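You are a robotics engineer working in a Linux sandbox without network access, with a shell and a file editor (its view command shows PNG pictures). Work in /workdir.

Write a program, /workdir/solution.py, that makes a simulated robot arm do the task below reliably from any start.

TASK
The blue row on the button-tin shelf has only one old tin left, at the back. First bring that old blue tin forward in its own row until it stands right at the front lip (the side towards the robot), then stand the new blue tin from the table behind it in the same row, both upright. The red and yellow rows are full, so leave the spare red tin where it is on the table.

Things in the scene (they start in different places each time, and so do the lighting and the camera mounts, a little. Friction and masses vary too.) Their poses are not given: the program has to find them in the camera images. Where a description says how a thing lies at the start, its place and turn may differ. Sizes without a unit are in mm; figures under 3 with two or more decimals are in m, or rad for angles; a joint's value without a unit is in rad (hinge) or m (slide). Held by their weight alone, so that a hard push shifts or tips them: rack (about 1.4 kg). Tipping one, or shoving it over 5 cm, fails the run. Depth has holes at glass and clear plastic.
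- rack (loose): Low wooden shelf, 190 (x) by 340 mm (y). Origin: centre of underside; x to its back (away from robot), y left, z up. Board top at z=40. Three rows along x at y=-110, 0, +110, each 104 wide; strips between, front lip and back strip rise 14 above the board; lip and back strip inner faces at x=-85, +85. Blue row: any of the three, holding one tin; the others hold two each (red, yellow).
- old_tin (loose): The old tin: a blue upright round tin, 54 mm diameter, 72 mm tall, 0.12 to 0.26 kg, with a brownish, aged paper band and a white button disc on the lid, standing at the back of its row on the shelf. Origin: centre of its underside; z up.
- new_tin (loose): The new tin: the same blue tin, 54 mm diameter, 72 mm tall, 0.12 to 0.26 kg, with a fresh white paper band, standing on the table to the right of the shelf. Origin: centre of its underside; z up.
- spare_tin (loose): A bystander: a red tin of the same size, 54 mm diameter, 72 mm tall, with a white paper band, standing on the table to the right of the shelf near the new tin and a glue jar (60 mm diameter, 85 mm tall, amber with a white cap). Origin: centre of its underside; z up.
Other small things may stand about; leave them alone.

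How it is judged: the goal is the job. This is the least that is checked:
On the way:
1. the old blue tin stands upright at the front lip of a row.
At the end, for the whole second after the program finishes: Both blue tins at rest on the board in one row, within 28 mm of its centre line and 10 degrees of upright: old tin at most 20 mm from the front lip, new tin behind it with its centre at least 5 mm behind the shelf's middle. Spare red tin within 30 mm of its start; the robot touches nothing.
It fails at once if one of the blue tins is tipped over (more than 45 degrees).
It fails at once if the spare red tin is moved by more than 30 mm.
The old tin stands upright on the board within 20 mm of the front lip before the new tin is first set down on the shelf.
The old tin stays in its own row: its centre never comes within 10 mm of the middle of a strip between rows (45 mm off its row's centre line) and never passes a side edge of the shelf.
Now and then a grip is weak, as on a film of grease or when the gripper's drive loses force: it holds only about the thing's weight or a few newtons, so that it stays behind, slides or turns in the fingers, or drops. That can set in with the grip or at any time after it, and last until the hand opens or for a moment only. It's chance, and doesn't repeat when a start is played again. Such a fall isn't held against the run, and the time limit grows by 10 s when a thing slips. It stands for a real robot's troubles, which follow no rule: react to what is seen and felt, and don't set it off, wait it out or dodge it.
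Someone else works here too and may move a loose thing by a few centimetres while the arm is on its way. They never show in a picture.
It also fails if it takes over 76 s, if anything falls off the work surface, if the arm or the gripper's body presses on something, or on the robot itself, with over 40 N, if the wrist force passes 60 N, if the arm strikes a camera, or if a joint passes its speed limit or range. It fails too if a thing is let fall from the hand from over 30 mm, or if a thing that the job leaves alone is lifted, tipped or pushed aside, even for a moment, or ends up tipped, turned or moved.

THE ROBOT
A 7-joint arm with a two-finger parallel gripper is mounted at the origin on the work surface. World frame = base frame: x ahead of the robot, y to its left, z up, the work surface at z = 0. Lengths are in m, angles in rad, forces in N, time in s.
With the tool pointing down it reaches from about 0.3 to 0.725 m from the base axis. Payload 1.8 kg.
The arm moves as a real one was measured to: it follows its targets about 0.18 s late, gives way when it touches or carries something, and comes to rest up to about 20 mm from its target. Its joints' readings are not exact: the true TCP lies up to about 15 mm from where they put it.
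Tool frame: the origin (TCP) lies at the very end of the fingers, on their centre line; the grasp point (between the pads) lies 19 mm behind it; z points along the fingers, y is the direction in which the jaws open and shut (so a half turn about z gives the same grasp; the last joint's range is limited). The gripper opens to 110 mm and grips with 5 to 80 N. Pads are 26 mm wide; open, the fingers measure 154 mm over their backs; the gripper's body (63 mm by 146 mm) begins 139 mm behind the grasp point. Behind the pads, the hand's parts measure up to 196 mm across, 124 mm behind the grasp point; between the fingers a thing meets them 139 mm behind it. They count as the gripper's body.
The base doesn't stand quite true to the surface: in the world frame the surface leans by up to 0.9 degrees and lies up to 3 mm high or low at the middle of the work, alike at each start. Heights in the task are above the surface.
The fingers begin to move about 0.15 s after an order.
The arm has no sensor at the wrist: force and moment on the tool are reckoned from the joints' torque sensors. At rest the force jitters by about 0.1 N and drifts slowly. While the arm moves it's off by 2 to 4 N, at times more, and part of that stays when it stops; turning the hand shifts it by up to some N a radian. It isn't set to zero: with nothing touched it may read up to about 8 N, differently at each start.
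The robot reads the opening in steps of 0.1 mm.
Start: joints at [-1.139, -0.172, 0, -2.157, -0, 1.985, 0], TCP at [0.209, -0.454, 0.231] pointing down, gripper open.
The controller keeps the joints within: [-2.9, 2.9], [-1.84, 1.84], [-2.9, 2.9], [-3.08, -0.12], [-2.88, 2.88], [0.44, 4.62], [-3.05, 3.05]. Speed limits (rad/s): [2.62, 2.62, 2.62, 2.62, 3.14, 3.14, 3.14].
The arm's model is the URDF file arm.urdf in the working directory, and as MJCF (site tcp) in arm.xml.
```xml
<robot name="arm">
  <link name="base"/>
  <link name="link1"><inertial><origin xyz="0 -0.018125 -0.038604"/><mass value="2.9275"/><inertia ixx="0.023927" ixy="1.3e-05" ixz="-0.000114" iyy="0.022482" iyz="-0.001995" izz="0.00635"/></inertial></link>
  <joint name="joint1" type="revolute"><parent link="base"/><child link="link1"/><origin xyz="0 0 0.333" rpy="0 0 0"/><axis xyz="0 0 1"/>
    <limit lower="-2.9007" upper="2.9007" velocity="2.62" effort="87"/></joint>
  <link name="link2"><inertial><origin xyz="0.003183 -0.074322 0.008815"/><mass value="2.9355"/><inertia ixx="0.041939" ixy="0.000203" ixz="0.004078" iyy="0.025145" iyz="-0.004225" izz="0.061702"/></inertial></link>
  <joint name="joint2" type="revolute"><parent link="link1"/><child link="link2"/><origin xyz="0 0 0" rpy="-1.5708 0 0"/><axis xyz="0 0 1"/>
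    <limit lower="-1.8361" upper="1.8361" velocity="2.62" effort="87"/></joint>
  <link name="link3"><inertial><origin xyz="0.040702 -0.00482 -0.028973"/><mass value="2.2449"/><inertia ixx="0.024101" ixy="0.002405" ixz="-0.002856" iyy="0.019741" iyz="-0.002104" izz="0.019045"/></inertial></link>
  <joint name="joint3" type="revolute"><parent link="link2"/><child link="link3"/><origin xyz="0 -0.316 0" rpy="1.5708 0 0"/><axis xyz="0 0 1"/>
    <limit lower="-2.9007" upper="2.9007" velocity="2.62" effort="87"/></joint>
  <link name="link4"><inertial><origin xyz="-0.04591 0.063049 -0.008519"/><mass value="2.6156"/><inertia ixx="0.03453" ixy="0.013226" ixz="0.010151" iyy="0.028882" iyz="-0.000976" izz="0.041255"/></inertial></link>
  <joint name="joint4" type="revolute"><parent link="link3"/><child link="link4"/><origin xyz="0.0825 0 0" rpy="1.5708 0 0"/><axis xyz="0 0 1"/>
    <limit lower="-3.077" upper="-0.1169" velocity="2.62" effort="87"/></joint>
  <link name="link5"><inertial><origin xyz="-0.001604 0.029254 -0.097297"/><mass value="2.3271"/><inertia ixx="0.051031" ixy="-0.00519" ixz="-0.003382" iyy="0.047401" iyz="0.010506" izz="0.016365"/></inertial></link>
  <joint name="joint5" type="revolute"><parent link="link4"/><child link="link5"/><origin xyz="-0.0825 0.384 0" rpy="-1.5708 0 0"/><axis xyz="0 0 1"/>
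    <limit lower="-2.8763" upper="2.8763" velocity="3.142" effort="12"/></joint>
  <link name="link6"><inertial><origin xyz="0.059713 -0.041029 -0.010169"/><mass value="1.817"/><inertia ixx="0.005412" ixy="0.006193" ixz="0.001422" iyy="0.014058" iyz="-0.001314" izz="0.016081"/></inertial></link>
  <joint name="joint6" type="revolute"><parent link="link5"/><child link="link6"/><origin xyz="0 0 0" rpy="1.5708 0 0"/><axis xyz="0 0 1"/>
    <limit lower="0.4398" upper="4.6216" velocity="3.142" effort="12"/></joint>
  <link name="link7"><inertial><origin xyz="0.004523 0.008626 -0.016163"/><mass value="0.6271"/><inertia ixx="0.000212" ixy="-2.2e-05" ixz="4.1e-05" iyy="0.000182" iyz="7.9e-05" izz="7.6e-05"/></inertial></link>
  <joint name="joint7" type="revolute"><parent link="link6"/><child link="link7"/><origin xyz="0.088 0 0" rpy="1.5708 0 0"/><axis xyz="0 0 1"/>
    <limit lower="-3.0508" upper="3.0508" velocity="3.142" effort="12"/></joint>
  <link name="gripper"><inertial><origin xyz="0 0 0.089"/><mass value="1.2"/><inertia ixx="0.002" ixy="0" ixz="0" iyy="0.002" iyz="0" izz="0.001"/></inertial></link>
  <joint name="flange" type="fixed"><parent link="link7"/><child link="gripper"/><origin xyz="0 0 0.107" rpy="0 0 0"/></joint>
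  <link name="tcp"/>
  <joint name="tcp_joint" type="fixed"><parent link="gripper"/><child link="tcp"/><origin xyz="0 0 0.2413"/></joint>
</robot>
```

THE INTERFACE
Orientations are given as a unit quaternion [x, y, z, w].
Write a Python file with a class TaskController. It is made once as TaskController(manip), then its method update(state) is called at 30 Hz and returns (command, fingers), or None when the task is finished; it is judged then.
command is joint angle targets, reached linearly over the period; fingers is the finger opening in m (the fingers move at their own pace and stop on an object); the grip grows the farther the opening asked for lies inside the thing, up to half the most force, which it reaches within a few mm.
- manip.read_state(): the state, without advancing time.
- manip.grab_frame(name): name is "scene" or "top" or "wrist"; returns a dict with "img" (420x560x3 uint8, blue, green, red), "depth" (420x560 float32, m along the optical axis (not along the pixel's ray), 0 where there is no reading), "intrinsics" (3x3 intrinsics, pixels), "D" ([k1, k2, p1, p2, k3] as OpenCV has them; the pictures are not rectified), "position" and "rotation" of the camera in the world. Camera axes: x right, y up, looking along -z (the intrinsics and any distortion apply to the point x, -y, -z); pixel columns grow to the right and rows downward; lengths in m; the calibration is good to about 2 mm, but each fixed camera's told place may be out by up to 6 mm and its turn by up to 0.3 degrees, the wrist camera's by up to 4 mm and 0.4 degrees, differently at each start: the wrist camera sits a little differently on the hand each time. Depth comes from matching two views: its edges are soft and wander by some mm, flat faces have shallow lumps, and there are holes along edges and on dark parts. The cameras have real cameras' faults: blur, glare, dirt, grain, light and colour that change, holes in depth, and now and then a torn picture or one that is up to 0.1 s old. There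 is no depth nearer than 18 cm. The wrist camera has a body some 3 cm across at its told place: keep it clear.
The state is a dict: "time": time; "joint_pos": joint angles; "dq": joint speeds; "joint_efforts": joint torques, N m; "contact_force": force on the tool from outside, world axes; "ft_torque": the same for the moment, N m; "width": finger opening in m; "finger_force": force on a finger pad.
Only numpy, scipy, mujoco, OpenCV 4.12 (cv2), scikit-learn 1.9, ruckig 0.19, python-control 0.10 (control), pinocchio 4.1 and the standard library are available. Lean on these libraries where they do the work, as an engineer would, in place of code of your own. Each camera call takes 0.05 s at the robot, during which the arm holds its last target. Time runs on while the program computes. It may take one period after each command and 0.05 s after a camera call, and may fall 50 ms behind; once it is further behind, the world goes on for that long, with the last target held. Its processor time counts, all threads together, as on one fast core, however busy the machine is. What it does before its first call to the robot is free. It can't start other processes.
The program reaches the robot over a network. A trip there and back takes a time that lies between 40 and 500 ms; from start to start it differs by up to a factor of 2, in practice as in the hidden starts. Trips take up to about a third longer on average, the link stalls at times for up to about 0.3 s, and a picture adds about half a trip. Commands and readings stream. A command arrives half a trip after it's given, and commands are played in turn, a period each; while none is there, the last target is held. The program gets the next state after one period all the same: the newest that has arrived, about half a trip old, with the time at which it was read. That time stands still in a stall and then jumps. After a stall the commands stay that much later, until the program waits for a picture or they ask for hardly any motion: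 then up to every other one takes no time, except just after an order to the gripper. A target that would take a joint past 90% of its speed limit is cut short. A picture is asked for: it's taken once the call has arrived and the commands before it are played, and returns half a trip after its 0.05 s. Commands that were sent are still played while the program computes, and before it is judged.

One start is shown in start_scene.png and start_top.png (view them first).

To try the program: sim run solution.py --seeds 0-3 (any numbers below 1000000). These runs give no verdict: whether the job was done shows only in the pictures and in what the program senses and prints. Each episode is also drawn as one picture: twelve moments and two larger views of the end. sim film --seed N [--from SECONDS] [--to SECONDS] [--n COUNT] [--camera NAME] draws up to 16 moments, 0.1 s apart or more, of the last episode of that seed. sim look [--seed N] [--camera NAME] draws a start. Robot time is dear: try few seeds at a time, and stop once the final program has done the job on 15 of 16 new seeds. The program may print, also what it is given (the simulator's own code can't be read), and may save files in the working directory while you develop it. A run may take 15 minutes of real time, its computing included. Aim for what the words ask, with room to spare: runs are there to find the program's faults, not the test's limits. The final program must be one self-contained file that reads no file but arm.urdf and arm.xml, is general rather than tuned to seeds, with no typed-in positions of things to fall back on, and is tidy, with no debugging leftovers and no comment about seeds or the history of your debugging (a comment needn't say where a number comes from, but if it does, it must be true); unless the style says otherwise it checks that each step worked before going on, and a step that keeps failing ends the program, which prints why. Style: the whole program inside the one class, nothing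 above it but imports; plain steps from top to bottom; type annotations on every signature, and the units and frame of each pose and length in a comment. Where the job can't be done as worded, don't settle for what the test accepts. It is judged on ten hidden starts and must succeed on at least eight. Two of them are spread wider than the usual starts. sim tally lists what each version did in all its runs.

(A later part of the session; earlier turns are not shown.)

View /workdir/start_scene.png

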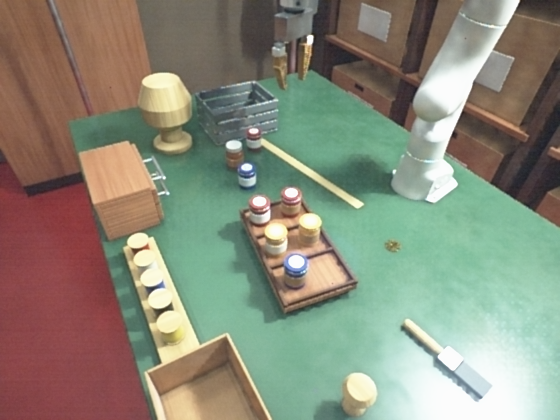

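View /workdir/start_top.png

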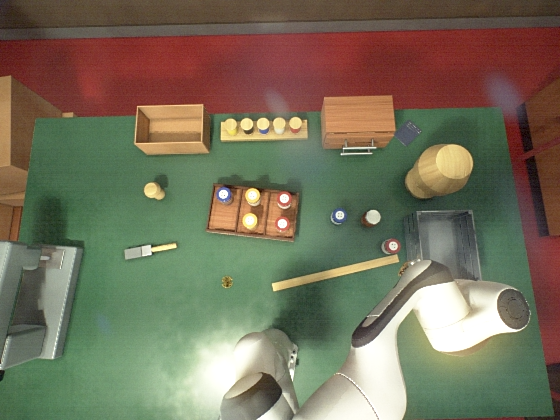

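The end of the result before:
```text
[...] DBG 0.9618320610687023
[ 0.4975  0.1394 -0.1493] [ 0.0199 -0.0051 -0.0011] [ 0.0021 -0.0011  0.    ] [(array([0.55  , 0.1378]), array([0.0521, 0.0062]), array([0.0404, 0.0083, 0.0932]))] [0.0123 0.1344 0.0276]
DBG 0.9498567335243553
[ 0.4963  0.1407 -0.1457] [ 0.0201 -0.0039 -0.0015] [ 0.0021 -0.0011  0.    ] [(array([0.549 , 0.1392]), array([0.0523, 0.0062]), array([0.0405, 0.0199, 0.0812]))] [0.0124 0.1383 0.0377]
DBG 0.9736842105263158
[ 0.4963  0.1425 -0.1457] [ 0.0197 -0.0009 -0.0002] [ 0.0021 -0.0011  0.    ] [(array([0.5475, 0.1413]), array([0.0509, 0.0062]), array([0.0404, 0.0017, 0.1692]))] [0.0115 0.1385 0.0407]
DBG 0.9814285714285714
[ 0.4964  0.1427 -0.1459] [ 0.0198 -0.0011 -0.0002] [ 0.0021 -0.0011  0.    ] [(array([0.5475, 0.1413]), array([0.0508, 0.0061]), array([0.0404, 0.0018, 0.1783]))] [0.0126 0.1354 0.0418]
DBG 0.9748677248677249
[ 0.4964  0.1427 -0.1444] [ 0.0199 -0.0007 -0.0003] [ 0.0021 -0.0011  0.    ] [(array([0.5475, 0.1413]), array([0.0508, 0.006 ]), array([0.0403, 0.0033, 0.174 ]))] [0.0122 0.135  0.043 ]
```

```bash
cd /workdir; sim run dbg.py --seeds 0-1
```

```text
seed 0: ran (41.15 s, 2.03 s of it while the program computed)
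  peaks (forces smoothed over 0.04 s; joint_speed as a share of its limit): {'wrist_N': 3.87, 'joint_speed': 0.49}
  printed:
      3.5 s     old shelfxy [51.5  6.9] b 40.4 tilt 0.2 blue 0.24 rel [  59.1   -6.5 -117. ] shelf [ 497.5  142.2 -147.1] yaw -0.15
      3.5 s  old tin: 109.5 mm from the lip, 6.9 mm off the centre line, 0.4 mm above the board, tilted 0.2 degrees
      5.4 s     old shelfxy [52.   5.7] b 40.4 tilt 0.1 blue 0.13 rel [  1.4  -2.3 -99.4] shelf [ 497.5  142.2 -147.1] yaw -0.15
      7.0 s     old shelfxy [50.6  7.3] b 40.4 tilt 0.6 blue 0.14 rel [ -2.3   1.4 -28.3] shelf [ 497.5  142.2 -147.1] yaw -0.15
      9.6 s     old shelfxy [50.1  5.5] b 48.5 tilt 0.4 blue 0.21 rel [ -2.9   0.1 -28.4] shelf [ 495.6  143.  -143.3] yaw -0.15
     12.8 s     old shelfxy [-52.1  -2.2] b 46.0 tilt 0.0 blue 0.22 rel [ -3.2   0.5 -28.4] shelf [ 495.8  145.5 -141.4] yaw -0.14
     15.7 s     old shelfxy [-56.4  -1. ] b 40.4 tilt 0.5 blue 0.22 rel [ -2.8   0.5 -27.9] shelf [ 495.7  145.6 -141.6] yaw -0.14
     18.3 s     old shelfxy [-56.4  -0.8] b 40.4 tilt 0.5 blue 0.16 rel [  -4.4   -3.9 -123.7] shelf [ 497.6  143.3 -146.8] yaw -0.14
     18.3 s  old tin: 1.6 mm from the lip, -0.8 mm off the centre line, 0.4 mm above the board, tilted 0.5 degrees
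     20.7 s     new shelfxy [ -40.9 -495.1] b 0.4 tilt 0.8 blue 0.17 rel [  38.2  -23.  -162.8] shelf [ 497.6  143.3 -146.8] yaw -0.15
     22.6 s     new shelfxy [ -40.  -495.2] b 0.4 tilt 0.4 blue 0.18 rel [   1.    -0.3 -135.8] shelf [ 497.6  143.3 -146.8] yaw -0.15
     24.8 s     new shelfxy [ -39.  -492.1] b 0.3 tilt 0.3 blue 0.21 rel [  0.9   2.3 -29. ] shelf [ 497.6  143.3 -146.8] yaw -0.15
     26.6 s     new shelfxy [ -36.6 -495.6] b 5.0 tilt 0.3 blue 0.22 rel [ -0.1  -0.1 -29. ] shelf [ 497.6  143.3 -146.8] yaw -0.15
     30.8 s     new shelfxy [38.3  7.3] b 122.8 tilt 1.4 blue 0.20 rel [  0.9   0.1 -29.1] shelf [ 497.1  141.5 -147.6] yaw -0.15
     34.0 s     new shelfxy [39.6 -0.1] b 57.1 tilt 1.4 blue 0.21 rel [  1.  -0. -29.] shelf [ 495.6  143.  -144.6] yaw -0.15
     36.5 s     new shelfxy [37.2 -1.4] b 40.8 tilt 1.4 blue 0.20 rel [  0.9  -0.  -28.9] shelf [ 495.2  143.4 -142.4] yaw -0.14
     39.7 s     old shelfxy [-56.5  -0.9] b 40.4 tilt 0.5 blue 0.16 rel [   4.3   -1.9 -124. ] shelf [ 497.9  143.2 -145.8] yaw -0.14
     39.7 s  old tin: 1.5 mm from the lip, -0.9 mm off the centre line, 0.4 mm above the board, tilted 0.5 degrees
     39.7 s     new shelfxy [34.7 -1.6] b 40.4 tilt 0.2 blue 0.23 rel [  94.4  -15.8 -123.9] shelf [ 497.9  143.2 -145.8] yaw -0.14
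     39.7 s  new tin: 92.7 mm from the lip, -1.6 mm off the centre line, 0.4 mm above the board, tilted 0.2 degrees
     39.7 s  done: the old tin is at the front lip and the new tin stands behind it
    rec 3 delay 0.29 cam [ 2.  -1.1  0. ]
seed 1: ran (42.49 s, 2.13 s of it while the program computed)
  peaks (forces smoothed over 0.04 s; joint_speed as a share of its limit): {'wrist_N': 3.95, 'joint_speed': 0.49}
  printed:
      3.7 s     old shelfxy [ 46.7 111. ] b 40.4 tilt 0.3 blue 0.18 rel [  56.1  -12.2 -107.2] shelf [653.3  50.1 133.8] yaw 0.13
      3.7 s  old tin: 104.7 mm from the lip, 1.0 mm off the centre line, 0.4 mm above the board, tilted 0.3 degrees
      5.7 s     old shelfxy [ 46.9 109.6] b 40.3 tilt 0.4 blue 0.18 rel [ -0.7   0.5 -97.9] shelf [653.3  50.1 133.8] yaw 0.13
      7.5 s     old shelfxy [ 46.1 111.6] b 40.4 tilt 0.7 blue 0.17 rel [ -1.7   1.1 -28.1] shelf [653.3  50.1 133.8] yaw 0.13
     10.2 s     old shelfxy [ 45.3 110.8] b 48.9 tilt 0.3 blue 0.16 rel [ -1.9  -0.6 -28. ] shelf [651.4  50.6 130. ] yaw 0.13
     12.5 s     old shelfxy [-51.9 107.7] b 48.2 tilt 0.1 blue 0.16 rel [ -2.1  -0.5 -28.1] shelf [651.8  52.2 134.8] yaw 0.13
     14.5 s     old shelfxy [-56.9 109.6] b 40.6 tilt 0.1 blue 0.16 rel [ -2.1  -0.5 -28.1] shelf [651.5  52.7 135.4] yaw 0.13
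     17.1 s     old shelfxy [-56.6 109.8] b 40.3 tilt 0.2 blue 0.18 rel [  -3.3   -3.3 -130.7] shelf [653.1  49.7 132.7] yaw 0.14
     17.1 s  old tin: 1.4 mm from the lip, -0.2 mm off the centre line, 0.3 mm above the board, tilted 0.2 degrees
     19.6 s     new shelfxy [-170.2 -347.7] b 0.5 tilt 0.3 blue 0.23 rel [  46.5  -19.6 -173.8] shelf [653.1  49.7 132.7] yaw 0.13
     21.8 s     new shelfxy [-169.8 -347.6] b 0.4 tilt 0.2 blue 0.23 rel [  -0.7    0.8 -135.5] shelf [653.1  49.7 132.7] yaw 0.13
     23.8 s     new shelfxy [-168.1 -344.3] b 0.4 tilt 0.6 blue 0.25 rel [  0.1   2.3 -28.5] shelf [653.1  49.7 132.7] yaw 0.13
     25.7 s     new shelfxy [-166.  -348.8] b 6.8 tilt 0.2 blue 0.26 rel [ -0.1  -0.  -28.4] shelf [653.1  49.7 132.7] yaw 0.13
     30.0 s     new shelfxy [ 44.9 113.8] b 122.6 tilt 1.2 blue 0.19 rel [  1.   -0.3 -28.5] shelf [652.7  48.6 129.7] yaw 0.13
     33.3 s     new shelfxy [ 36.8 108.4] b 58.4 tilt 1.7 blue 0.19 rel [  1.3  -0.  -28.6] shelf [651.6  50.5 131. ] yaw 0.13
     37.0 s     new shelfxy [ 33.3 109.7] b 40.7 tilt 1.2 blue 0.16 rel [  1.   -0.2 -28.5] shelf [651.3  51.  130.9] yaw 0.13
     40.8 s     old shelfxy [-56.7 109.9] b 40.3 tilt 0.2 blue 0.18 rel [   3.8   -1.9 -129.5] shelf [653.3  49.6 132.3] yaw 0.13
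     40.8 s  old tin: 1.3 mm from the lip, -0.1 mm off the centre line, 0.3 mm above the board, tilted 0.2 degrees
     40.8 s     new shelfxy [ 31.1 109.9] b 40.4 tilt 0.0 blue 0.27 rel [  90.8    9.7 -129.4] shelf [653.3  49.6 132.3] yaw 0.13
     40.8 s  new tin: 89.1 mm from the lip, -0.1 mm off the centre line, 0.4 mm above the board, tilted 0.0 degrees
     40.8 s  done: the old tin is at the front lip and the new tin stands behind it
    rec 2 delay 0.32 cam [1.5 2.5 0. ]
seed 0 drawn, picture: /workdir/pics/film_4_0.png
seed 1 drawn, picture: /workdir/pics/film_4_1.png
2 run
```

View /workdir/pics/film_4_1.png

```bash
cd /workdir; cat > pl.py <<'E'
from u import *
import sys,matplotlib; matplotlib.use('Agg'); import matplotlib.pyplot as plt
log,fr=pickle.load(open('d/r%s.pkl'%sys.argv[1],'rb'))
t=np.array([l[0]['time'] for l in log]); G=np.array([l[1] for l in log]); F=[fk(l[0]['joint_pos']) for l in log]; P=np.array([f[0] for f in F])
fig,a=plt.subplots(6,1,figsize=(18,15),sharex=True)
a[0].plot(t,P[:,2]);a[0].plot(t,G[:,2],':')
a[1].plot(t,(P-G[:,:3])*1e3); a[1].set_ylim(-20,20)
a[2].plot(t,[l[2][:3]*1e3 for l in log]);a[2].plot(t,[l[2][3:]*300 for l in log],':')
a[3].plot(t,[l[0]['contact_force'] for l in log])
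a[4].plot(t,[(l[0]['width']*1e3,l[3]*1e3,l[0]['finger_force']) for l in log])
a[5].plot(t,[np.degrees(f[1][:2,2]) for f in F])
for x in a:
    x.grid()
    for f in fr: x.axvline(f['st']['time'],c='k',lw=.3)
if len(sys.argv)>2: a[0].set_xlim(float(sys.argv[2]),float(sys.argv[3]))
plt.tight_layout();plt.savefig('v.png',dpi=85)
E
python pl.py 2
```

View /workdir/v.png

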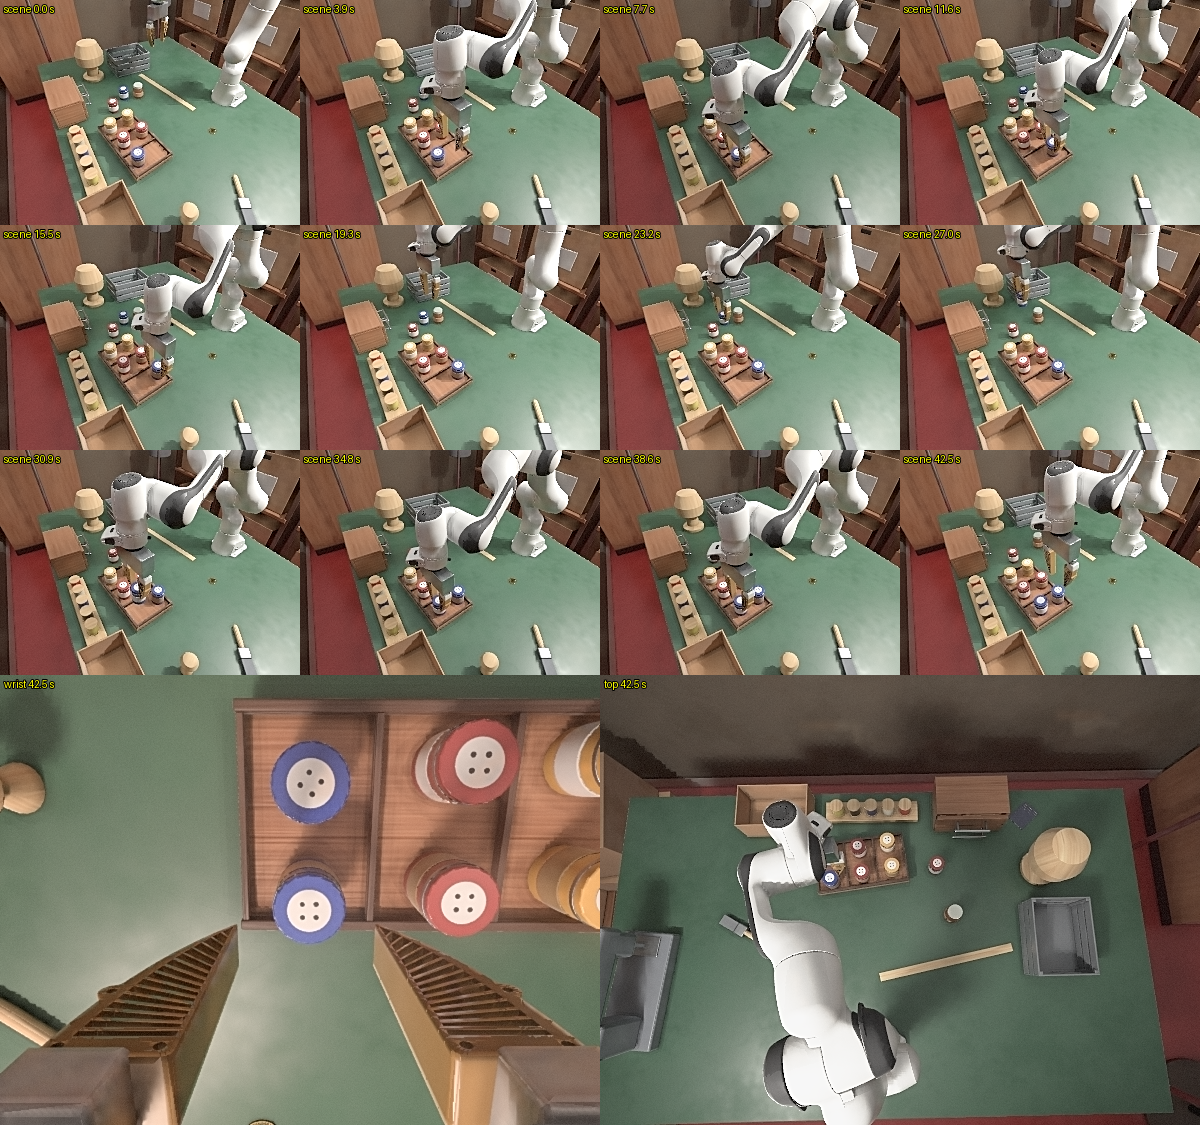

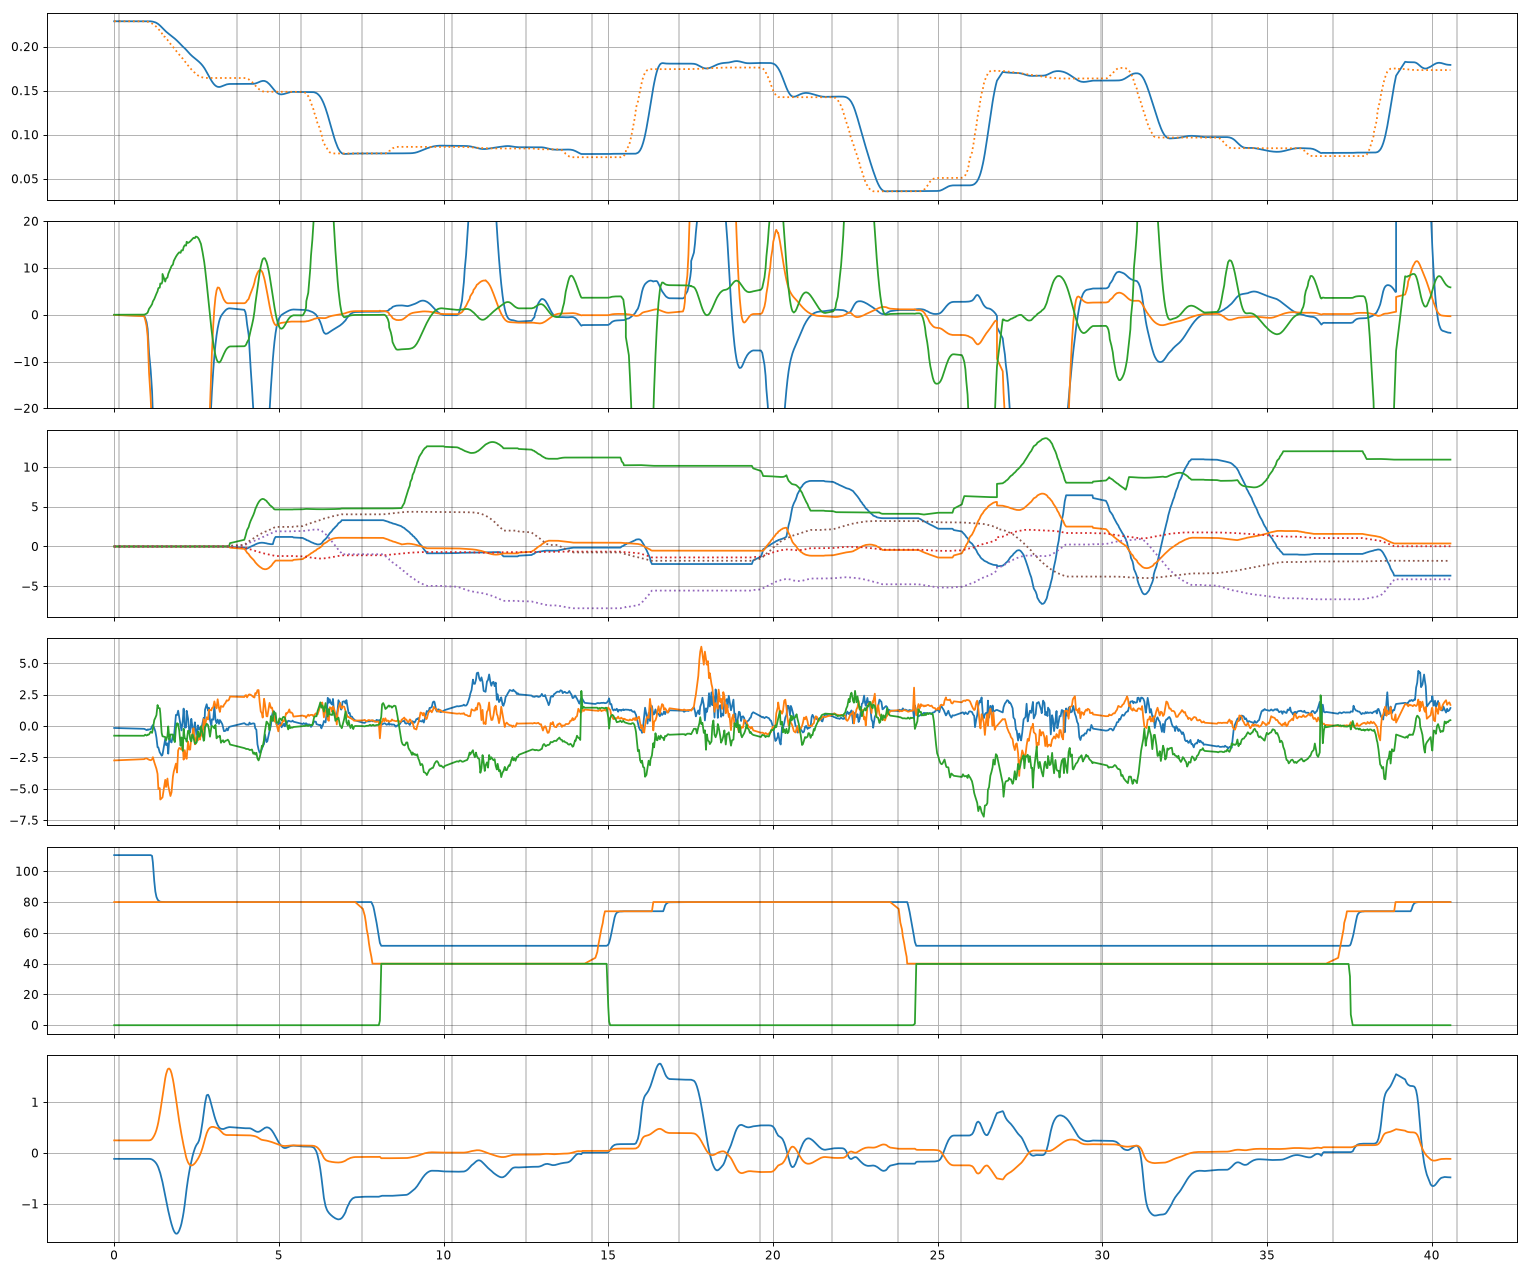

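```bash
cd /workdir; python - <<'E'
s=open('solution.py').read()
def rep(a,b):
    global s
    assert s.count(a)==1,(s.count(a),a)
    s=s.replace(a,b)
a=s.index("    def run(self)"); b=s.index("    # ------------------------------------------------------------------ moving")
s=s[:a]+'''    def run(self) -> Generator[None, None, None]:
        """Do what is left to do until both tins are seen in place or a step keeps failing."""
        self.joints = self.state["joint_pos"].copy()
        position, rotation = self.tool_pose(self.joints)
        self.goal = np.append(position, np.arctan2(rotation[1, 0], rotation[0, 0]))

        tries: Counter[str] = Counter()
        step = resume = "survey"
        while step != "done":
            if tries[step] == self.ATTEMPTS:
                self.say(f"giving up: step '{step}' did not work in {self.ATTEMPTS} tries")
                return
            tries[step] += 1
            try:
                if step == "survey":
                    self.survey()
                    step = "inspect"
                elif step == "inspect":
                    step = yield from self.inspect_row()
                    tries["inspect"] = 0
                elif step == "old":
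                    yield from self.bring_old_tin_forward()
                    step = "inspect"
                elif step == "new":
                    yield from self.fetch_new_tin()
                    step = "inspect"
                else:
                    yield from self.recover()
                    step, tries["recover"] = resume, 0
            except self.StepFailed as failure:
                self.say(f"step '{step}' failed: {failure}")
                if step != "recover":
                    step, resume = "recover", "inspect" if step == "old" else step
        self.say("done: the old tin is at the front lip and the new tin stands behind it")

    def survey(self) -> None:
        """Find the shelf, the blue row and both blue tins with the top camera."""
        view = self.look("top")
        self.shelf, self.shelf_plane = self.fit_shelf(view, self.search_shelf(view, None)), self.plane
        tins = self.find_blue_tins(view)
        old = [tin for tin in tins if self.stands_on_board(tin)]
        new = [tin for tin in tins if abs(tin.bottom) < 0.010 and self.to_shelf(tin.xy)[1] < 0]
        if len(old) != 1 or not new:
            raise self.StepFailed(f"saw {len(old)} blue tins on the shelf and {len(new)} to its right")
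        self.tins = {"old": old[0].xy, "new": max(new, key=lambda tin: tin.blueness).xy}
        self.row_y = self.ROW_PITCH * round(self.to_shelf(old[0].xy)[1] / self.ROW_PITCH)

        points = view.points[view.solid]
        off_the_hand = np.linalg.norm(points[:, :2] - self.goal[:2], axis=1) > 0.13
        self.tall_things = points[(points[:, 2] > 0.13) & (points[:, 2] < 0.35) & off_the_hand]

    def inspect_row(self) -> Generator[None, None, str]:
        """Look at the blue row from above and name the next step: "old", "new" or "done"."""
        self.plane = self.shelf_plane
        x = 0.0 if self.to_shelf(self.tins["old"])[0] > 0 else -0.04
        yield from self.move(self.in_row(x), self.TRAVEL_HEIGHT, self.shelf[2], self.FAST)
        yield from self.come_to_rest()
        view = self.look_at_shelf()

        old = self.track(view, "old")
        self.say(f"old tin: {self.describe(old)}")
        if not self.is_at_lip(old):
            return "old"
        if not self.is_over_shelf(self.tins["new"]):
            return "new"
        new = self.track(view, "new")
        self.say(f"new tin: {self.describe(new)}")
        return "done" if self.is_behind(new) else "new"

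    def bring_old_tin_forward(self) -> Generator[None, None, None]:
        """Carry the old tin just above the board to its row's centre line, and on to the lip."""
        yield from self.pick("old")
        lift = self.BOARD_HEIGHT + 0.008
        x, y = self.to_shelf(self.tins["old"])
        x = min(x, self.ROW_HALF[0] - self.TIN_RADIUS - 0.006)  # clear of the back strip
        yield from self.move_tin(self.from_shelf(np.array([x, y])), lift, self.goal[3], self.SLOW)
        yield from self.settle(0.003)
        self.check_grip(self.look_at_shelf())

        if abs(y - self.row_y) > 0.010:
            yield from self.move_tin(self.in_row(x), lift, self.goal[3], self.SLOW)
        # Stopping short first keeps an overshoot from running the tin into the lip.
        yield from self.move_tin(self.in_row(self.FRONT_X + 0.005), lift, self.shelf[2], self.SLOW)
        yield from self.stand_in_row(self.FRONT_X, 0.003)

    def fetch_new_tin(self) -> Generator[None, None, None]:
        """Carry the new tin over the other rows and stand it behind the old one."""
        yaw = self.choose_yaw(self.tall_things, self.tins["new"], self.TIN_HEIGHT - self.GRIP_DEPTH)
        viewpoint = self.tins["new"] - self.turned(np.array([0.03, 0.0]), yaw)
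        yield from self.move(viewpoint, self.SEARCH_HEIGHT, yaw, self.FAST)
        yield from self.come_to_rest()
        if self.is_behind(self.track(self.look("wrist"), "new", reach=0.30)):
            return

        tin = yield from self.pick("new")
        yield from self.move_tin(tin.xy, tin.bottom + 0.018, self.goal[3], self.SLOW)
        yield from self.come_to_rest()
        self.check_grip(self.look("wrist"))
        yield from self.move_tin(tin.xy, self.CARRY_HEIGHT, self.goal[3], self.CARRY)

        self.ground, self.plane = None, self.shelf_plane
        yield from self.move_tin(self.in_row(self.BEHIND_X), self.CARRY_HEIGHT, self.shelf[2], self.CARRY)
        yield from self.come_to_rest()
        view = self.look_at_shelf()
        self.measure_held_tin(view)
        old = self.find_tin_near(view, "old")
        if old is not None and not self.is_at_lip(old):
            self.say("the old tin has left the lip: putting the new tin back first")
            self.tins["old"] = old.xy
            yield from self.recover()
            return

        yield from self.move_tin(self.in_row(self.BEHIND_X), self.CARRY_HEIGHT, self.shelf[2], self.SLOW)
        self.ground = self.BOARD_HEIGHT
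        above_strips = self.BOARD_HEIGHT + self.STRIP_RISE + 0.004
        yield from self.move_tin(self.in_row(self.BEHIND_X), above_strips, self.shelf[2], self.SLOW)
        yield from self.stand_in_row(self.BEHIND_X, 0.008)

    def pick(self, name: str) -> Generator[None, None, Tin]:
        """Grip the named tin, which is in the wrist camera's view, and return it as it stood."""
        view = self.look("wrist")
        tin = self.track(view, name)
        for _ in range(self.ATTEMPTS):
            aim, lid = tin.xy, tin.bottom + self.TIN_HEIGHT
            obstacles = np.vstack([view.points[view.solid], self.tall_things])
            yaw = self.choose_yaw(obstacles, aim, lid - self.GRIP_DEPTH)
            yield from self.move(aim, max(lid, self.BOARD_HEIGHT + self.TIN_HEIGHT) + 0.025, yaw, self.CARRY)
            yield from self.settle(0.004)
            view = self.look("wrist")
            tin = self.track(view, name)
            if np.linalg.norm(tin.xy - aim) < 0.008:
                break
        else:
            raise self.StepFailed("the tin does not stay under the hand")

        for _ in range(2):
            yield from self.move(tin.xy, tin.bottom + self.TIN_HEIGHT - self.GRIP_DEPTH, yaw, self.SLOW)
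            yield from self.settle(0.002)
            tin = self.track(self.look("wrist"), name)
            miss = np.linalg.norm(tin.xy - self.tcp_on_table()[:2])
            if not 0.004 < miss < 0.012:
                break
        depth = tin.bottom + self.TIN_HEIGHT - self.tcp_on_table()[2]
        if miss > 0.007 or abs(depth - self.GRIP_DEPTH) > 0.010:
            raise self.StepFailed("the tin is not between the pads")

        yield from self.set_fingers(self.GRIP_WIDTH)
        if abs(self.state["width"] - 2 * self.TIN_RADIUS) > 0.007:
            raise self.StepFailed(f"the fingers closed to {self.state['width'] * 1e3:.0f} mm")
        self.held, self.ground, self.source = name, tin.bottom, (tin, yaw, self.plane)
        self.tin_offset = np.array([0.0, 0.0, depth - self.TIN_HEIGHT])
        return tin

    def check_grip(self, view: View) -> None:
        """Fail if the tin did not come up with the hand."""
        before = self.tin_offset[2]
        self.measure_held_tin(view)
        slide = before - self.tin_offset[2]
        if slide > 0.003:
            raise self.StepFailed(f"the tin slid {slide * 1e3:.0f} mm in the fingers")

    def stand_in_row(self, x: float, tolerance: float) -> Generator[None, None, None]:
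        """Set the held tin down at shelf x (m), to within a tolerance (m), and let go."""
        for _ in range(2):
            yield from self.settle(tolerance)
            self.measure_held_tin(self.look_at_shelf())
            yield from self.move_tin(self.in_row(x), self.BOARD_HEIGHT + 0.006, self.shelf[2], self.SLOW)
            yield from self.settle(tolerance / 2)
            yield from self.move_tin(self.in_row(x), self.BOARD_HEIGHT - 0.004, self.shelf[2], self.SLOW)
            yield from self.come_to_rest()
            tin = self.measure_held_tin(self.look_at_shelf())
            error = np.abs(self.to_shelf(tin.xy) - (x, self.row_y))
            if tin.bottom < self.BOARD_HEIGHT + 0.004 and np.all(error < (tolerance + 0.003, 0.010)):
                yield from self.release(self.TRAVEL_HEIGHT)
                return
            yield from self.move_tin(tin.xy, tin.bottom + 0.008, self.shelf[2], self.SLOW)
        raise self.StepFailed(f"the tin does not come down in its place: {self.describe(tin)}")

    def release(self, height: float) -> Generator[None, None, None]:
        """Open the fingers and rise straight up to a height (m above the table)."""
        self.held = None
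        yield from self.set_fingers(max(self.RELEASE_WIDTH, self.fingers))
        if self.state["width"] < self.RELEASE_WIDTH - 0.008:
            raise self.StepFailed("the fingers did not open")
        yield from self.move(self.to_table(self.goal[:3])[:2], height, self.goal[3], self.CARRY)
        self.fingers = self.OPEN_WIDTH

    def recover(self) -> Generator[None, None, None]:
        """Set a tin that is still held down, below the hand or where it came from, and rise."""
        if self.held and self.ground is None:
            tin, yaw, self.plane = self.source
            yield from self.move_tin(tin.xy, self.CARRY_HEIGHT, yaw, self.CARRY)
            self.ground = tin.bottom
        if self.held:
            xy = self.to_table(self.goal[:3])[:2]
            self.tins[self.held], self.held = xy, None
            height = self.ground - 0.003 - self.tin_offset[2]
            yield from self.move(xy, height, self.goal[3], self.SLOW, guarded=False)
            yield from self.come_to_rest()
        yield from self.release(self.SEARCH_HEIGHT)

'''+s[b:]

a=s.index("    def move_tin("); b=s.index("        request = InputParameter")
s=s[:a]+'''    def move_tin(self, xy: np.ndarray, bottom: float, yaw: float,
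                 pace: tuple[float, float]) -> Generator[None, None, None]:
        """Move the held tin's underside to xy and height `bottom` (m, table frame), at a yaw (rad)."""
        offset = self.turned(self.tin_offset[:2], yaw)
        yield from self.move(xy - offset, bottom - self.tin_offset[2], yaw, pace)

    def move(self, xy: np.ndarray, height: float, yaw: float, pace: tuple[float, float],
             guarded: bool = True) -> Generator[None, None, None]:
        """Move the TCP straight to xy and height (m, table frame), pointing down, at a yaw (rad).

        The pace is a speed (m/s) and an acceleration (m/s^2). A slow guarded move fails on contact.
        """
'''+s[b:]
rep('''            if guarded and np.linalg.norm(self.state["contact_force"] - free_force) > 12.0:
''','''            force = np.linalg.norm(self.state["contact_force"] - free_force)
            if guarded and pace == self.SLOW and force > self.CONTACT_FORCE:
''')
a=s.index("    def settle("); b=s.index("    # ------------------------------------------------------------------ kinematics")
s=s[:a]+'''    def settle(self, tolerance: float) -> Generator[None, None, None]:
        """Correct the TCP to within a tolerance (m) of its goal, for at most 2 s, then rest."""
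        start = self.state["time"]
        while (waited := self.state["time"] - start) < 2.0:
            error = np.linalg.norm(self.goal[:3] - self.tool_pose(self.state["joint_pos"])[0])
            if error < tolerance and waited > self.delay / 2:
                break
            yield from self.servo(correct=True)
        yield from self.come_to_rest()

    def come_to_rest(self) -> Generator[None, None, None]:
        """Hold the command until it has taken effect and the arm stands still, for at most 2 s."""
        start = last_motion = self.state["time"]
        while (now := self.state["time"]) - start < 2.0:
            if np.abs(self.state["dq"]).max() > 0.015:
                last_motion = now
            if now - last_motion > 0.08 and now - start > self.delay - 0.08:
                return
            yield from self.servo(correct=False)

    def set_fingers(self, width: float) -> Generator[None, None, None]:
        """Bring the fingers gently to an opening (m), or onto a tin, and wait until they stop."""
        for opening in np.linspace(self.fingers, width, 10):
            self.fingers = float(opening)
            yield from self.servo(correct=False)
        start = last_motion = self.state["time"]
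        while (now := self.state["time"]) - start < 2.0:
            before = self.state["width"]
            on_tin = max(before, width) < 2 * self.TIN_RADIUS + 0.005
            if (on_tin or abs(before - width) < 0.002) and now - last_motion > 0.1:
                return
            yield from self.servo(correct=False)
            if abs(self.state["width"] - before) > 0.0003:
                last_motion = self.state["time"]

    def servo(self, correct: bool) -> Generator[None, None, None]:
        """Command the goal for one period; with `correct`, integrate the tracking error away."""
        self.past_goals.append(self.goal.copy())
        if correct and self.state["time"] > self.last_time:
            then = self.past_goals[-min(round(self.delay / self.PERIOD) + 1, len(self.past_goals))]
            position, rotation = self.tool_pose(self.state["joint_pos"])
            error = self.pose_error(then[:3], self.pointing_down(then[3]), position, rotation)
            # Along the path the error is mostly lag, which needs no correcting.
            shift, turn = self.goal[:3] - then[:3], self.goal[3] - then[3]
            if np.linalg.norm(shift) > 0.003:
                error[:3] -= shift * (error[:3] @ shift) / (shift @ shift)
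            if abs(turn) > 0.01:
                error[5] = 0.0
            error[:3] = np.clip(error[:3], -0.007, 0.007)
            gain = np.repeat([0.6, 0.25], 3) / self.delay  # 1/s
            limit = np.repeat([0.020, 0.04], 3)  # m, rad
            self.trim = np.clip(self.trim + gain * self.PERIOD * error, -limit, limit)
        self.last_time = self.state["time"]

        rotation = Rotation.from_rotvec(self.trim[3:]).as_matrix() @ self.pointing_down(self.goal[3])
        self.joints = self.solve_joints(self.goal[:3] + self.trim[:3], rotation)
        yield
        if self.held:
            self.feel_grip()

    def feel_grip(self) -> None:
        """Fail if the tin is gone, or if the grip has gone weak where the tin can be set down."""
        if self.state["width"] < 2 * self.TIN_RADIUS - 0.008:
            self.tins[self.held], self.held = self.tcp_on_table()[:2], None
            raise self.StepFailed("the tin slipped out of the fingers")
        if self.state["finger_force"] < self.WEAK_GRIP and self.ground is not None:
            raise self.StepFailed(f"the grip fell to {self.state['finger_force']:.0f} N")

'''+s[b:]
rep("from collections import deque","from collections import Counter, deque")
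rep('''    TRAVEL_HEIGHT = 0.165  # TCP above the table; a held tin clears the tins on the shelf

''','''
    # Heights above the table (m).
    TRAVEL_HEIGHT = 0.170  # TCP: clears the tins on the shelf
    SEARCH_HEIGHT = 0.210  # TCP: gives a wide view, and clears a tin that fell onto another
    CARRY_HEIGHT = BOARD_HEIGHT + TIN_HEIGHT + 0.028  # underside of the held tin

    CONTACT_FORCE = 12.0  # N on the tool
    WEAK_GRIP = 12.0  # N on a pad
''')
rep('''        self.holding = False
        self.goal''','''        self.goal''')
rep('''        self.camera_shift = np.zeros(3)  # m, tool frame: corrects the wrist camera's told place
''','''        self.last_time = 0.0  # s, of the state before this one
        self.camera_shift = np.zeros(3)  # m, tool frame: corrects the wrist camera's told place
        self.shift_samples: list[tuple[float, float, float]] = []  # the same, picture by picture
''')
rep('''        self.shelf = np.zeros(3)''','''        self.shelf_plane = self.plane  # the same as seen at the shelf; it varies with the arm's pose
        self.shelf = np.zeros(3)''')
rep('''  # m, table frame

    def update''','''  # m, table frame

        self.held: str | None = None  # the name of the tin in the hand
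        self.tin_offset = np.zeros(3)  # m, TCP to its underside: along the hand's yaw, left, up
        self.ground: float | None = None  # m, height of the free place below it; None if there is none
        self.source: tuple[Any, ...] = ()  # where it stood: the Tin, the hand's yaw (rad), the plane

    def update''')
rep('''        if not gripping and not self.camera_shift.any():''','''        if not gripping:''')
rep('''                self.camera_shift[0] = self.FINGER_HALF_WIDTH - np.percentile(x[shaft], 92)
                self.camera_shift[1] = -(np.median(left) + np.median(right)) / 2
''','''                front, middle = np.percentile(x[shaft], 92), (np.median(left) + np.median(right)) / 2
                self.shift_samples.append((self.FINGER_HALF_WIDTH - front, -middle, 0.0))
                self.camera_shift = np.median(self.shift_samples, axis=0)
''')
a=s.index("    def look_at_shelf("); b=s.index("    def depth_in_row(")
s=s[:a]+'''    def look_at_shelf(self) -> View:
        """Take a wrist picture and refit the shelf's pose in it; the tins on it go with it."""
        for _ in range(self.ATTEMPTS):
            try:
                view = self.look("wrist")
                pose = self.fit_shelf(view, self.search_shelf(view, self.shelf))
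            except self.StepFailed as failure:
                reason = str(failure)
                continue
            riders = {name: self.to_shelf(xy) for name, xy in self.tins.items() if self.is_over_shelf(xy)}
            self.shelf, self.shelf_plane = pose, self.plane
            self.tins |= {name: self.from_shelf(xy) for name, xy in riders.items()}
            return view
        raise self.StepFailed(reason)

'''+s[b:]
rep("near[:2], 0.07,","near[:2], 0.08,")
rep('''    def tcp_on_table(''','''    def in_row(self, x: float) -> np.ndarray:
        """Return x, y (m, table frame) of the blue row's centre line at shelf x (m)."""
        return self.from_shelf(np.array([x, self.row_y]))

    def tcp_on_table(''')
rep('''        return self.Tin(xy, height - self.TIN_HEIGHT, float(np.arctan(np.hypot(*lid[:2]))), float(np.percentile(ring, 70)))''',
'''        return self.Tin(xy, height - self.TIN_HEIGHT, -lid[:2], float(np.percentile(ring, 70)))''')
rep('''        tilt: float  # rad from upright
        blueness: float
''','''        lean: np.ndarray  # (2,) table frame: how far its axis runs in x and y per unit of height
        blueness: float

        @property
        def tilt(self) -> float:
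            """Return the angle (rad) from upright."""
            return float(np.arctan(np.linalg.norm(self.lean)))
''')
a=s.index("    def find_tin_near("); b=s.index("    def describe(")
s=s[:a]+'''    def find_tin_near(self, view: View, name: str, reach: float = 0.09) -> Tin | None:
        """Return the named tin if it is seen within `reach` (m) of where it was last."""
        last, other = self.tins[name], self.tins["new" if name == "old" else "old"]
        # Glare can bleach a lid, so a tin found in its last place need only not be red or yellow.
        tin = self.fit_tin(view, last)
        if tin and np.linalg.norm(tin.xy - last) < 0.015 and tin.blueness > -0.03:
            return tin
        tins = [tin for tin in self.find_blue_tins(view)
                if np.linalg.norm(tin.xy - last) < reach and np.linalg.norm(tin.xy - other) > self.TIN_RADIUS]
        return min(tins, key=lambda tin: np.linalg.norm(tin.xy - last), default=None)

    def track(self, view: View, name: str, reach: float = 0.09) -> Tin:
        """Find the named tin within `reach` (m) of where it was last, and note its place."""
        tin = self.find_tin_near(view, name, reach) or self.find_tin_near(self.look("wrist"), name, reach)
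        if tin is None:
            raise self.StepFailed(f"the {name} tin is not to be seen standing near where it was")
        self.tins[name] = tin.xy
        return tin

    def measure_held_tin(self, view: View) -> Tin:
        """Find the tin between the fingers, note how it sits there, and return it."""
        tcp = self.tcp_on_table()
        self.tins[self.held] = tcp[:2]
        tin = self.track(view, self.held, reach=0.04)
        if tin.tilt > 0.07:  # it has turned in the fingers: go by its lowest edge
            sink = self.TIN_RADIUS * np.sin(tin.tilt) - self.TIN_HEIGHT * (1 - np.cos(tin.tilt))
            tin = tin._replace(xy=tin.xy - tin.lean * self.TIN_HEIGHT * np.cos(tin.tilt), bottom=tin.bottom - sink)
        self.tin_offset = np.append(self.turned(tin.xy - tcp[:2], -self.goal[3]), tin.bottom - tcp[2])
        return tin

    # ------------------------------------------------------------------ judging and telling

    def is_over_shelf(self, xy: np.ndarray) -> bool:
        """Tell whether x, y (m, table frame) lies within the shelf's outline."""
        return bool(np.all(np.abs(self.to_shelf(xy)) < self.SHELF_HALF))

    def stands_on_board(self, tin: Tin) -> bool:
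        """Tell whether the tin stands on the shelf's board."""
        return self.is_over_shelf(tin.xy) and abs(tin.bottom - self.BOARD_HEIGHT) < 0.010

    def is_in_row(self, tin: Tin) -> bool:
        """Tell whether the tin stands upright in the blue row."""
        aside = abs(self.to_shelf(tin.xy)[1] - self.row_y)
        return self.stands_on_board(tin) and tin.tilt < 0.10 and aside < 0.018

    def is_at_lip(self, tin: Tin) -> bool:
        """Tell whether the tin stands upright at the blue row's front lip."""
        return self.is_in_row(tin) and self.to_shelf(tin.xy)[0] < self.FRONT_X + 0.007

    def is_behind(self, tin: Tin) -> bool:
        """Tell whether the tin stands upright in the back half of the blue row."""
        return self.is_in_row(tin) and self.to_shelf(tin.xy)[0] > 0.015

'''+s[b:]
open('solution.py','w').write(s)
E
python mk.py; sim run dbg.py --seeds 2-7
```

```text
seed 2: ran (53.53 s, 2.47 s of it while the program computed)
  peaks (forces smoothed over 0.04 s; joint_speed as a share of its limit): {'wrist_N': 5.67, 'joint_speed': 0.49}; upsets: ['new_tin was moved 19 mm at 21.9 s']
  printed:
      3.6 s  old tin: 100.4 mm from the lip, -3.3 mm off the centre line, 0.7 mm above the board, tilted 0.3 degrees
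     18.7 s  old tin: 3.7 mm from the lip, -0.1 mm off the centre line, 0.6 mm above the board, tilted 0.2 degrees
     27.2 s  step 'new' failed: the grip fell to 11 N
     51.8 s  old tin: 3.4 mm from the lip, -0.0 mm off the centre line, 0.7 mm above the board, tilted 0.1 degrees
     51.8 s  new tin: 92.2 mm from the lip, -2.2 mm off the centre line, 0.7 mm above the board, tilted 0.2 degrees
     51.8 s  done: the old tin is at the front lip and the new tin stands behind it
    rec 6 delay 0.4 cam [ 3.  -0.9  0. ]
seed 3: ran (41.82 s, 2.13 s of it while the program computed)
  peaks (forces smoothed over 0.04 s; joint_speed as a share of its limit): {'wrist_N': 6.6, 'joint_speed': 0.49}; upsets: ['new_tin was moved 25 mm at 21.2 s']
  printed:
      3.4 s  old tin: 103.8 mm from the lip, 0.7 mm off the centre line, 0.3 mm above the board, tilted 0.1 degrees
     20.1 s  old tin: 1.6 mm from the lip, 0.2 mm off the centre line, 0.2 mm above the board, tilted 0.7 degrees
     40.3 s  old tin: 1.7 mm from the lip, 0.1 mm off the centre line, 0.2 mm above the board, tilted 0.4 degrees
     40.3 s  new tin: 91.7 mm from the lip, -2.5 mm off the centre line, 0.3 mm above the board, tilted 0.2 degrees
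     40.3 s  done: the old tin is at the front lip and the new tin stands behind it
    rec 5 delay 0.31 cam [-0.3 -0.3  0. ]
seed 4: ran (40.53 s, 2.27 s of it while the program computed)
  peaks (forces smoothed over 0.04 s; joint_speed as a share of its limit): {'wrist_N': 5.16, 'joint_speed': 0.53}
  printed:
      3.5 s  old tin: 106.4 mm from the lip, -1.7 mm off the centre line, 0.3 mm above the board, tilted 0.3 degrees
     18.1 s  old tin: 1.6 mm from the lip, -0.2 mm off the centre line, 0.3 mm above the board, tilted 0.2 degrees
     38.8 s  old tin: 1.6 mm from the lip, -0.2 mm off the centre line, 0.4 mm above the board, tilted 0.3 degrees
     38.8 s  new tin: 92.5 mm from the lip, -1.4 mm off the centre line, 0.4 mm above the board, tilted 0.4 degrees
     38.8 s  done: the old tin is at the front lip and the new tin stands behind it
    rec 4 delay 0.33 cam [-1.1 -0.2  0. ]
seed 5: ran (51.1 s, 2.49 s of it while the program computed)
  peaks (forces smoothed over 0.04 s; joint_speed as a share of its limit): {'wrist_N': 6.13, 'joint_speed': 0.48}
  printed:
      3.6 s  old tin: 107.2 mm from the lip, -4.2 mm off the centre line, 0.5 mm above the board, tilted 0.1 degrees
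      9.8 s  step 'old' failed: the tin slid 8 mm in the fingers
     13.7 s  old tin: 105.8 mm from the lip, -4.2 mm off the centre line, 0.5 mm above the board, tilted 0.2 degrees
     29.2 s  old tin: 2.3 mm from the lip, -0.5 mm off the centre line, 0.4 mm above the board, tilted 0.7 degrees
     49.6 s  old tin: 2.5 mm from the lip, -0.9 mm off the centre line, 0.4 mm above the board, tilted 0.3 degrees
     49.6 s  new tin: 92.0 mm from the lip, -2.5 mm off the centre line, 0.5 mm above the board, tilted 0.3 degrees
     49.6 s  done: the old tin is at the front lip and the new tin stands behind it
    rec 7 delay 0.29 cam [-3.  -1.1  0. ]
seed 6: ran (40.27 s, 1.92 s of it while the program computed)
  peaks (forces smoothed over 0.04 s; joint_speed as a share of its limit): {'wrist_N': 6.85, 'joint_speed': 0.49}
  printed:
      3.3 s  old tin: 100.1 mm from the lip, 5.9 mm off the centre line, 0.3 mm above the board, tilted 0.3 degrees
     19.4 s  old tin: 1.9 mm from the lip, -0.7 mm off the centre line, 0.3 mm above the board, tilted 0.3 degrees
     38.8 s  old tin: 1.9 mm from the lip, -0.7 mm off the centre line, 0.3 mm above the board, tilted 0.2 degrees
     38.8 s  new tin: 91.4 mm from the lip, -2.0 mm off the centre line, 0.3 mm above the board, tilted 0.1 degrees
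     38.8 s  done: the old tin is at the front lip and the new tin stands behind it
    rec 9 delay 0.28 cam [ 0.1 -1.2  0. ]
seed 7: ran (39.06 s, 1.76 s of it while the program computed)
  peaks (forces smoothed over 0.04 s; joint_speed as a share of its limit): {'wrist_N': 5.92, 'joint_speed': 0.51}
  printed:
      3.5 s  old tin: 103.1 mm from the lip, 6.1 mm off the centre line, 0.8 mm above the board, tilted 0.4 degrees
     16.6 s  old tin: 1.8 mm from the lip, 0.1 mm off the centre line, 0.7 mm above the board, tilted 0.6 degrees
     37.6 s  old tin: 2.0 mm from the lip, 0.0 mm off the centre line, 0.7 mm above the board, tilted 0.5 degrees
     37.6 s  new tin: 94.2 mm from the lip, -1.0 mm off the centre line, 0.8 mm above the board, tilted 0.3 degrees
     37.6 s  done: the old tin is at the front lip and the new tin stands behind it
    rec 8 delay 0.28 cam [0.4 0.9 0. ]
seed 2 drawn, picture: /workdir/pics/film_10_2.png
seed 3 drawn, picture: /workdir/pics/film_10_3.png
seed 4 drawn, picture: /workdir/pics/film_10_4.png
seed 5 drawn, picture: /workdir/pics/film_10_5.png
seed 6 drawn, picture: /workdir/pics/film_10_6.png
seed 7 drawn, picture: /workdir/pics/film_10_7.png
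6 run
```

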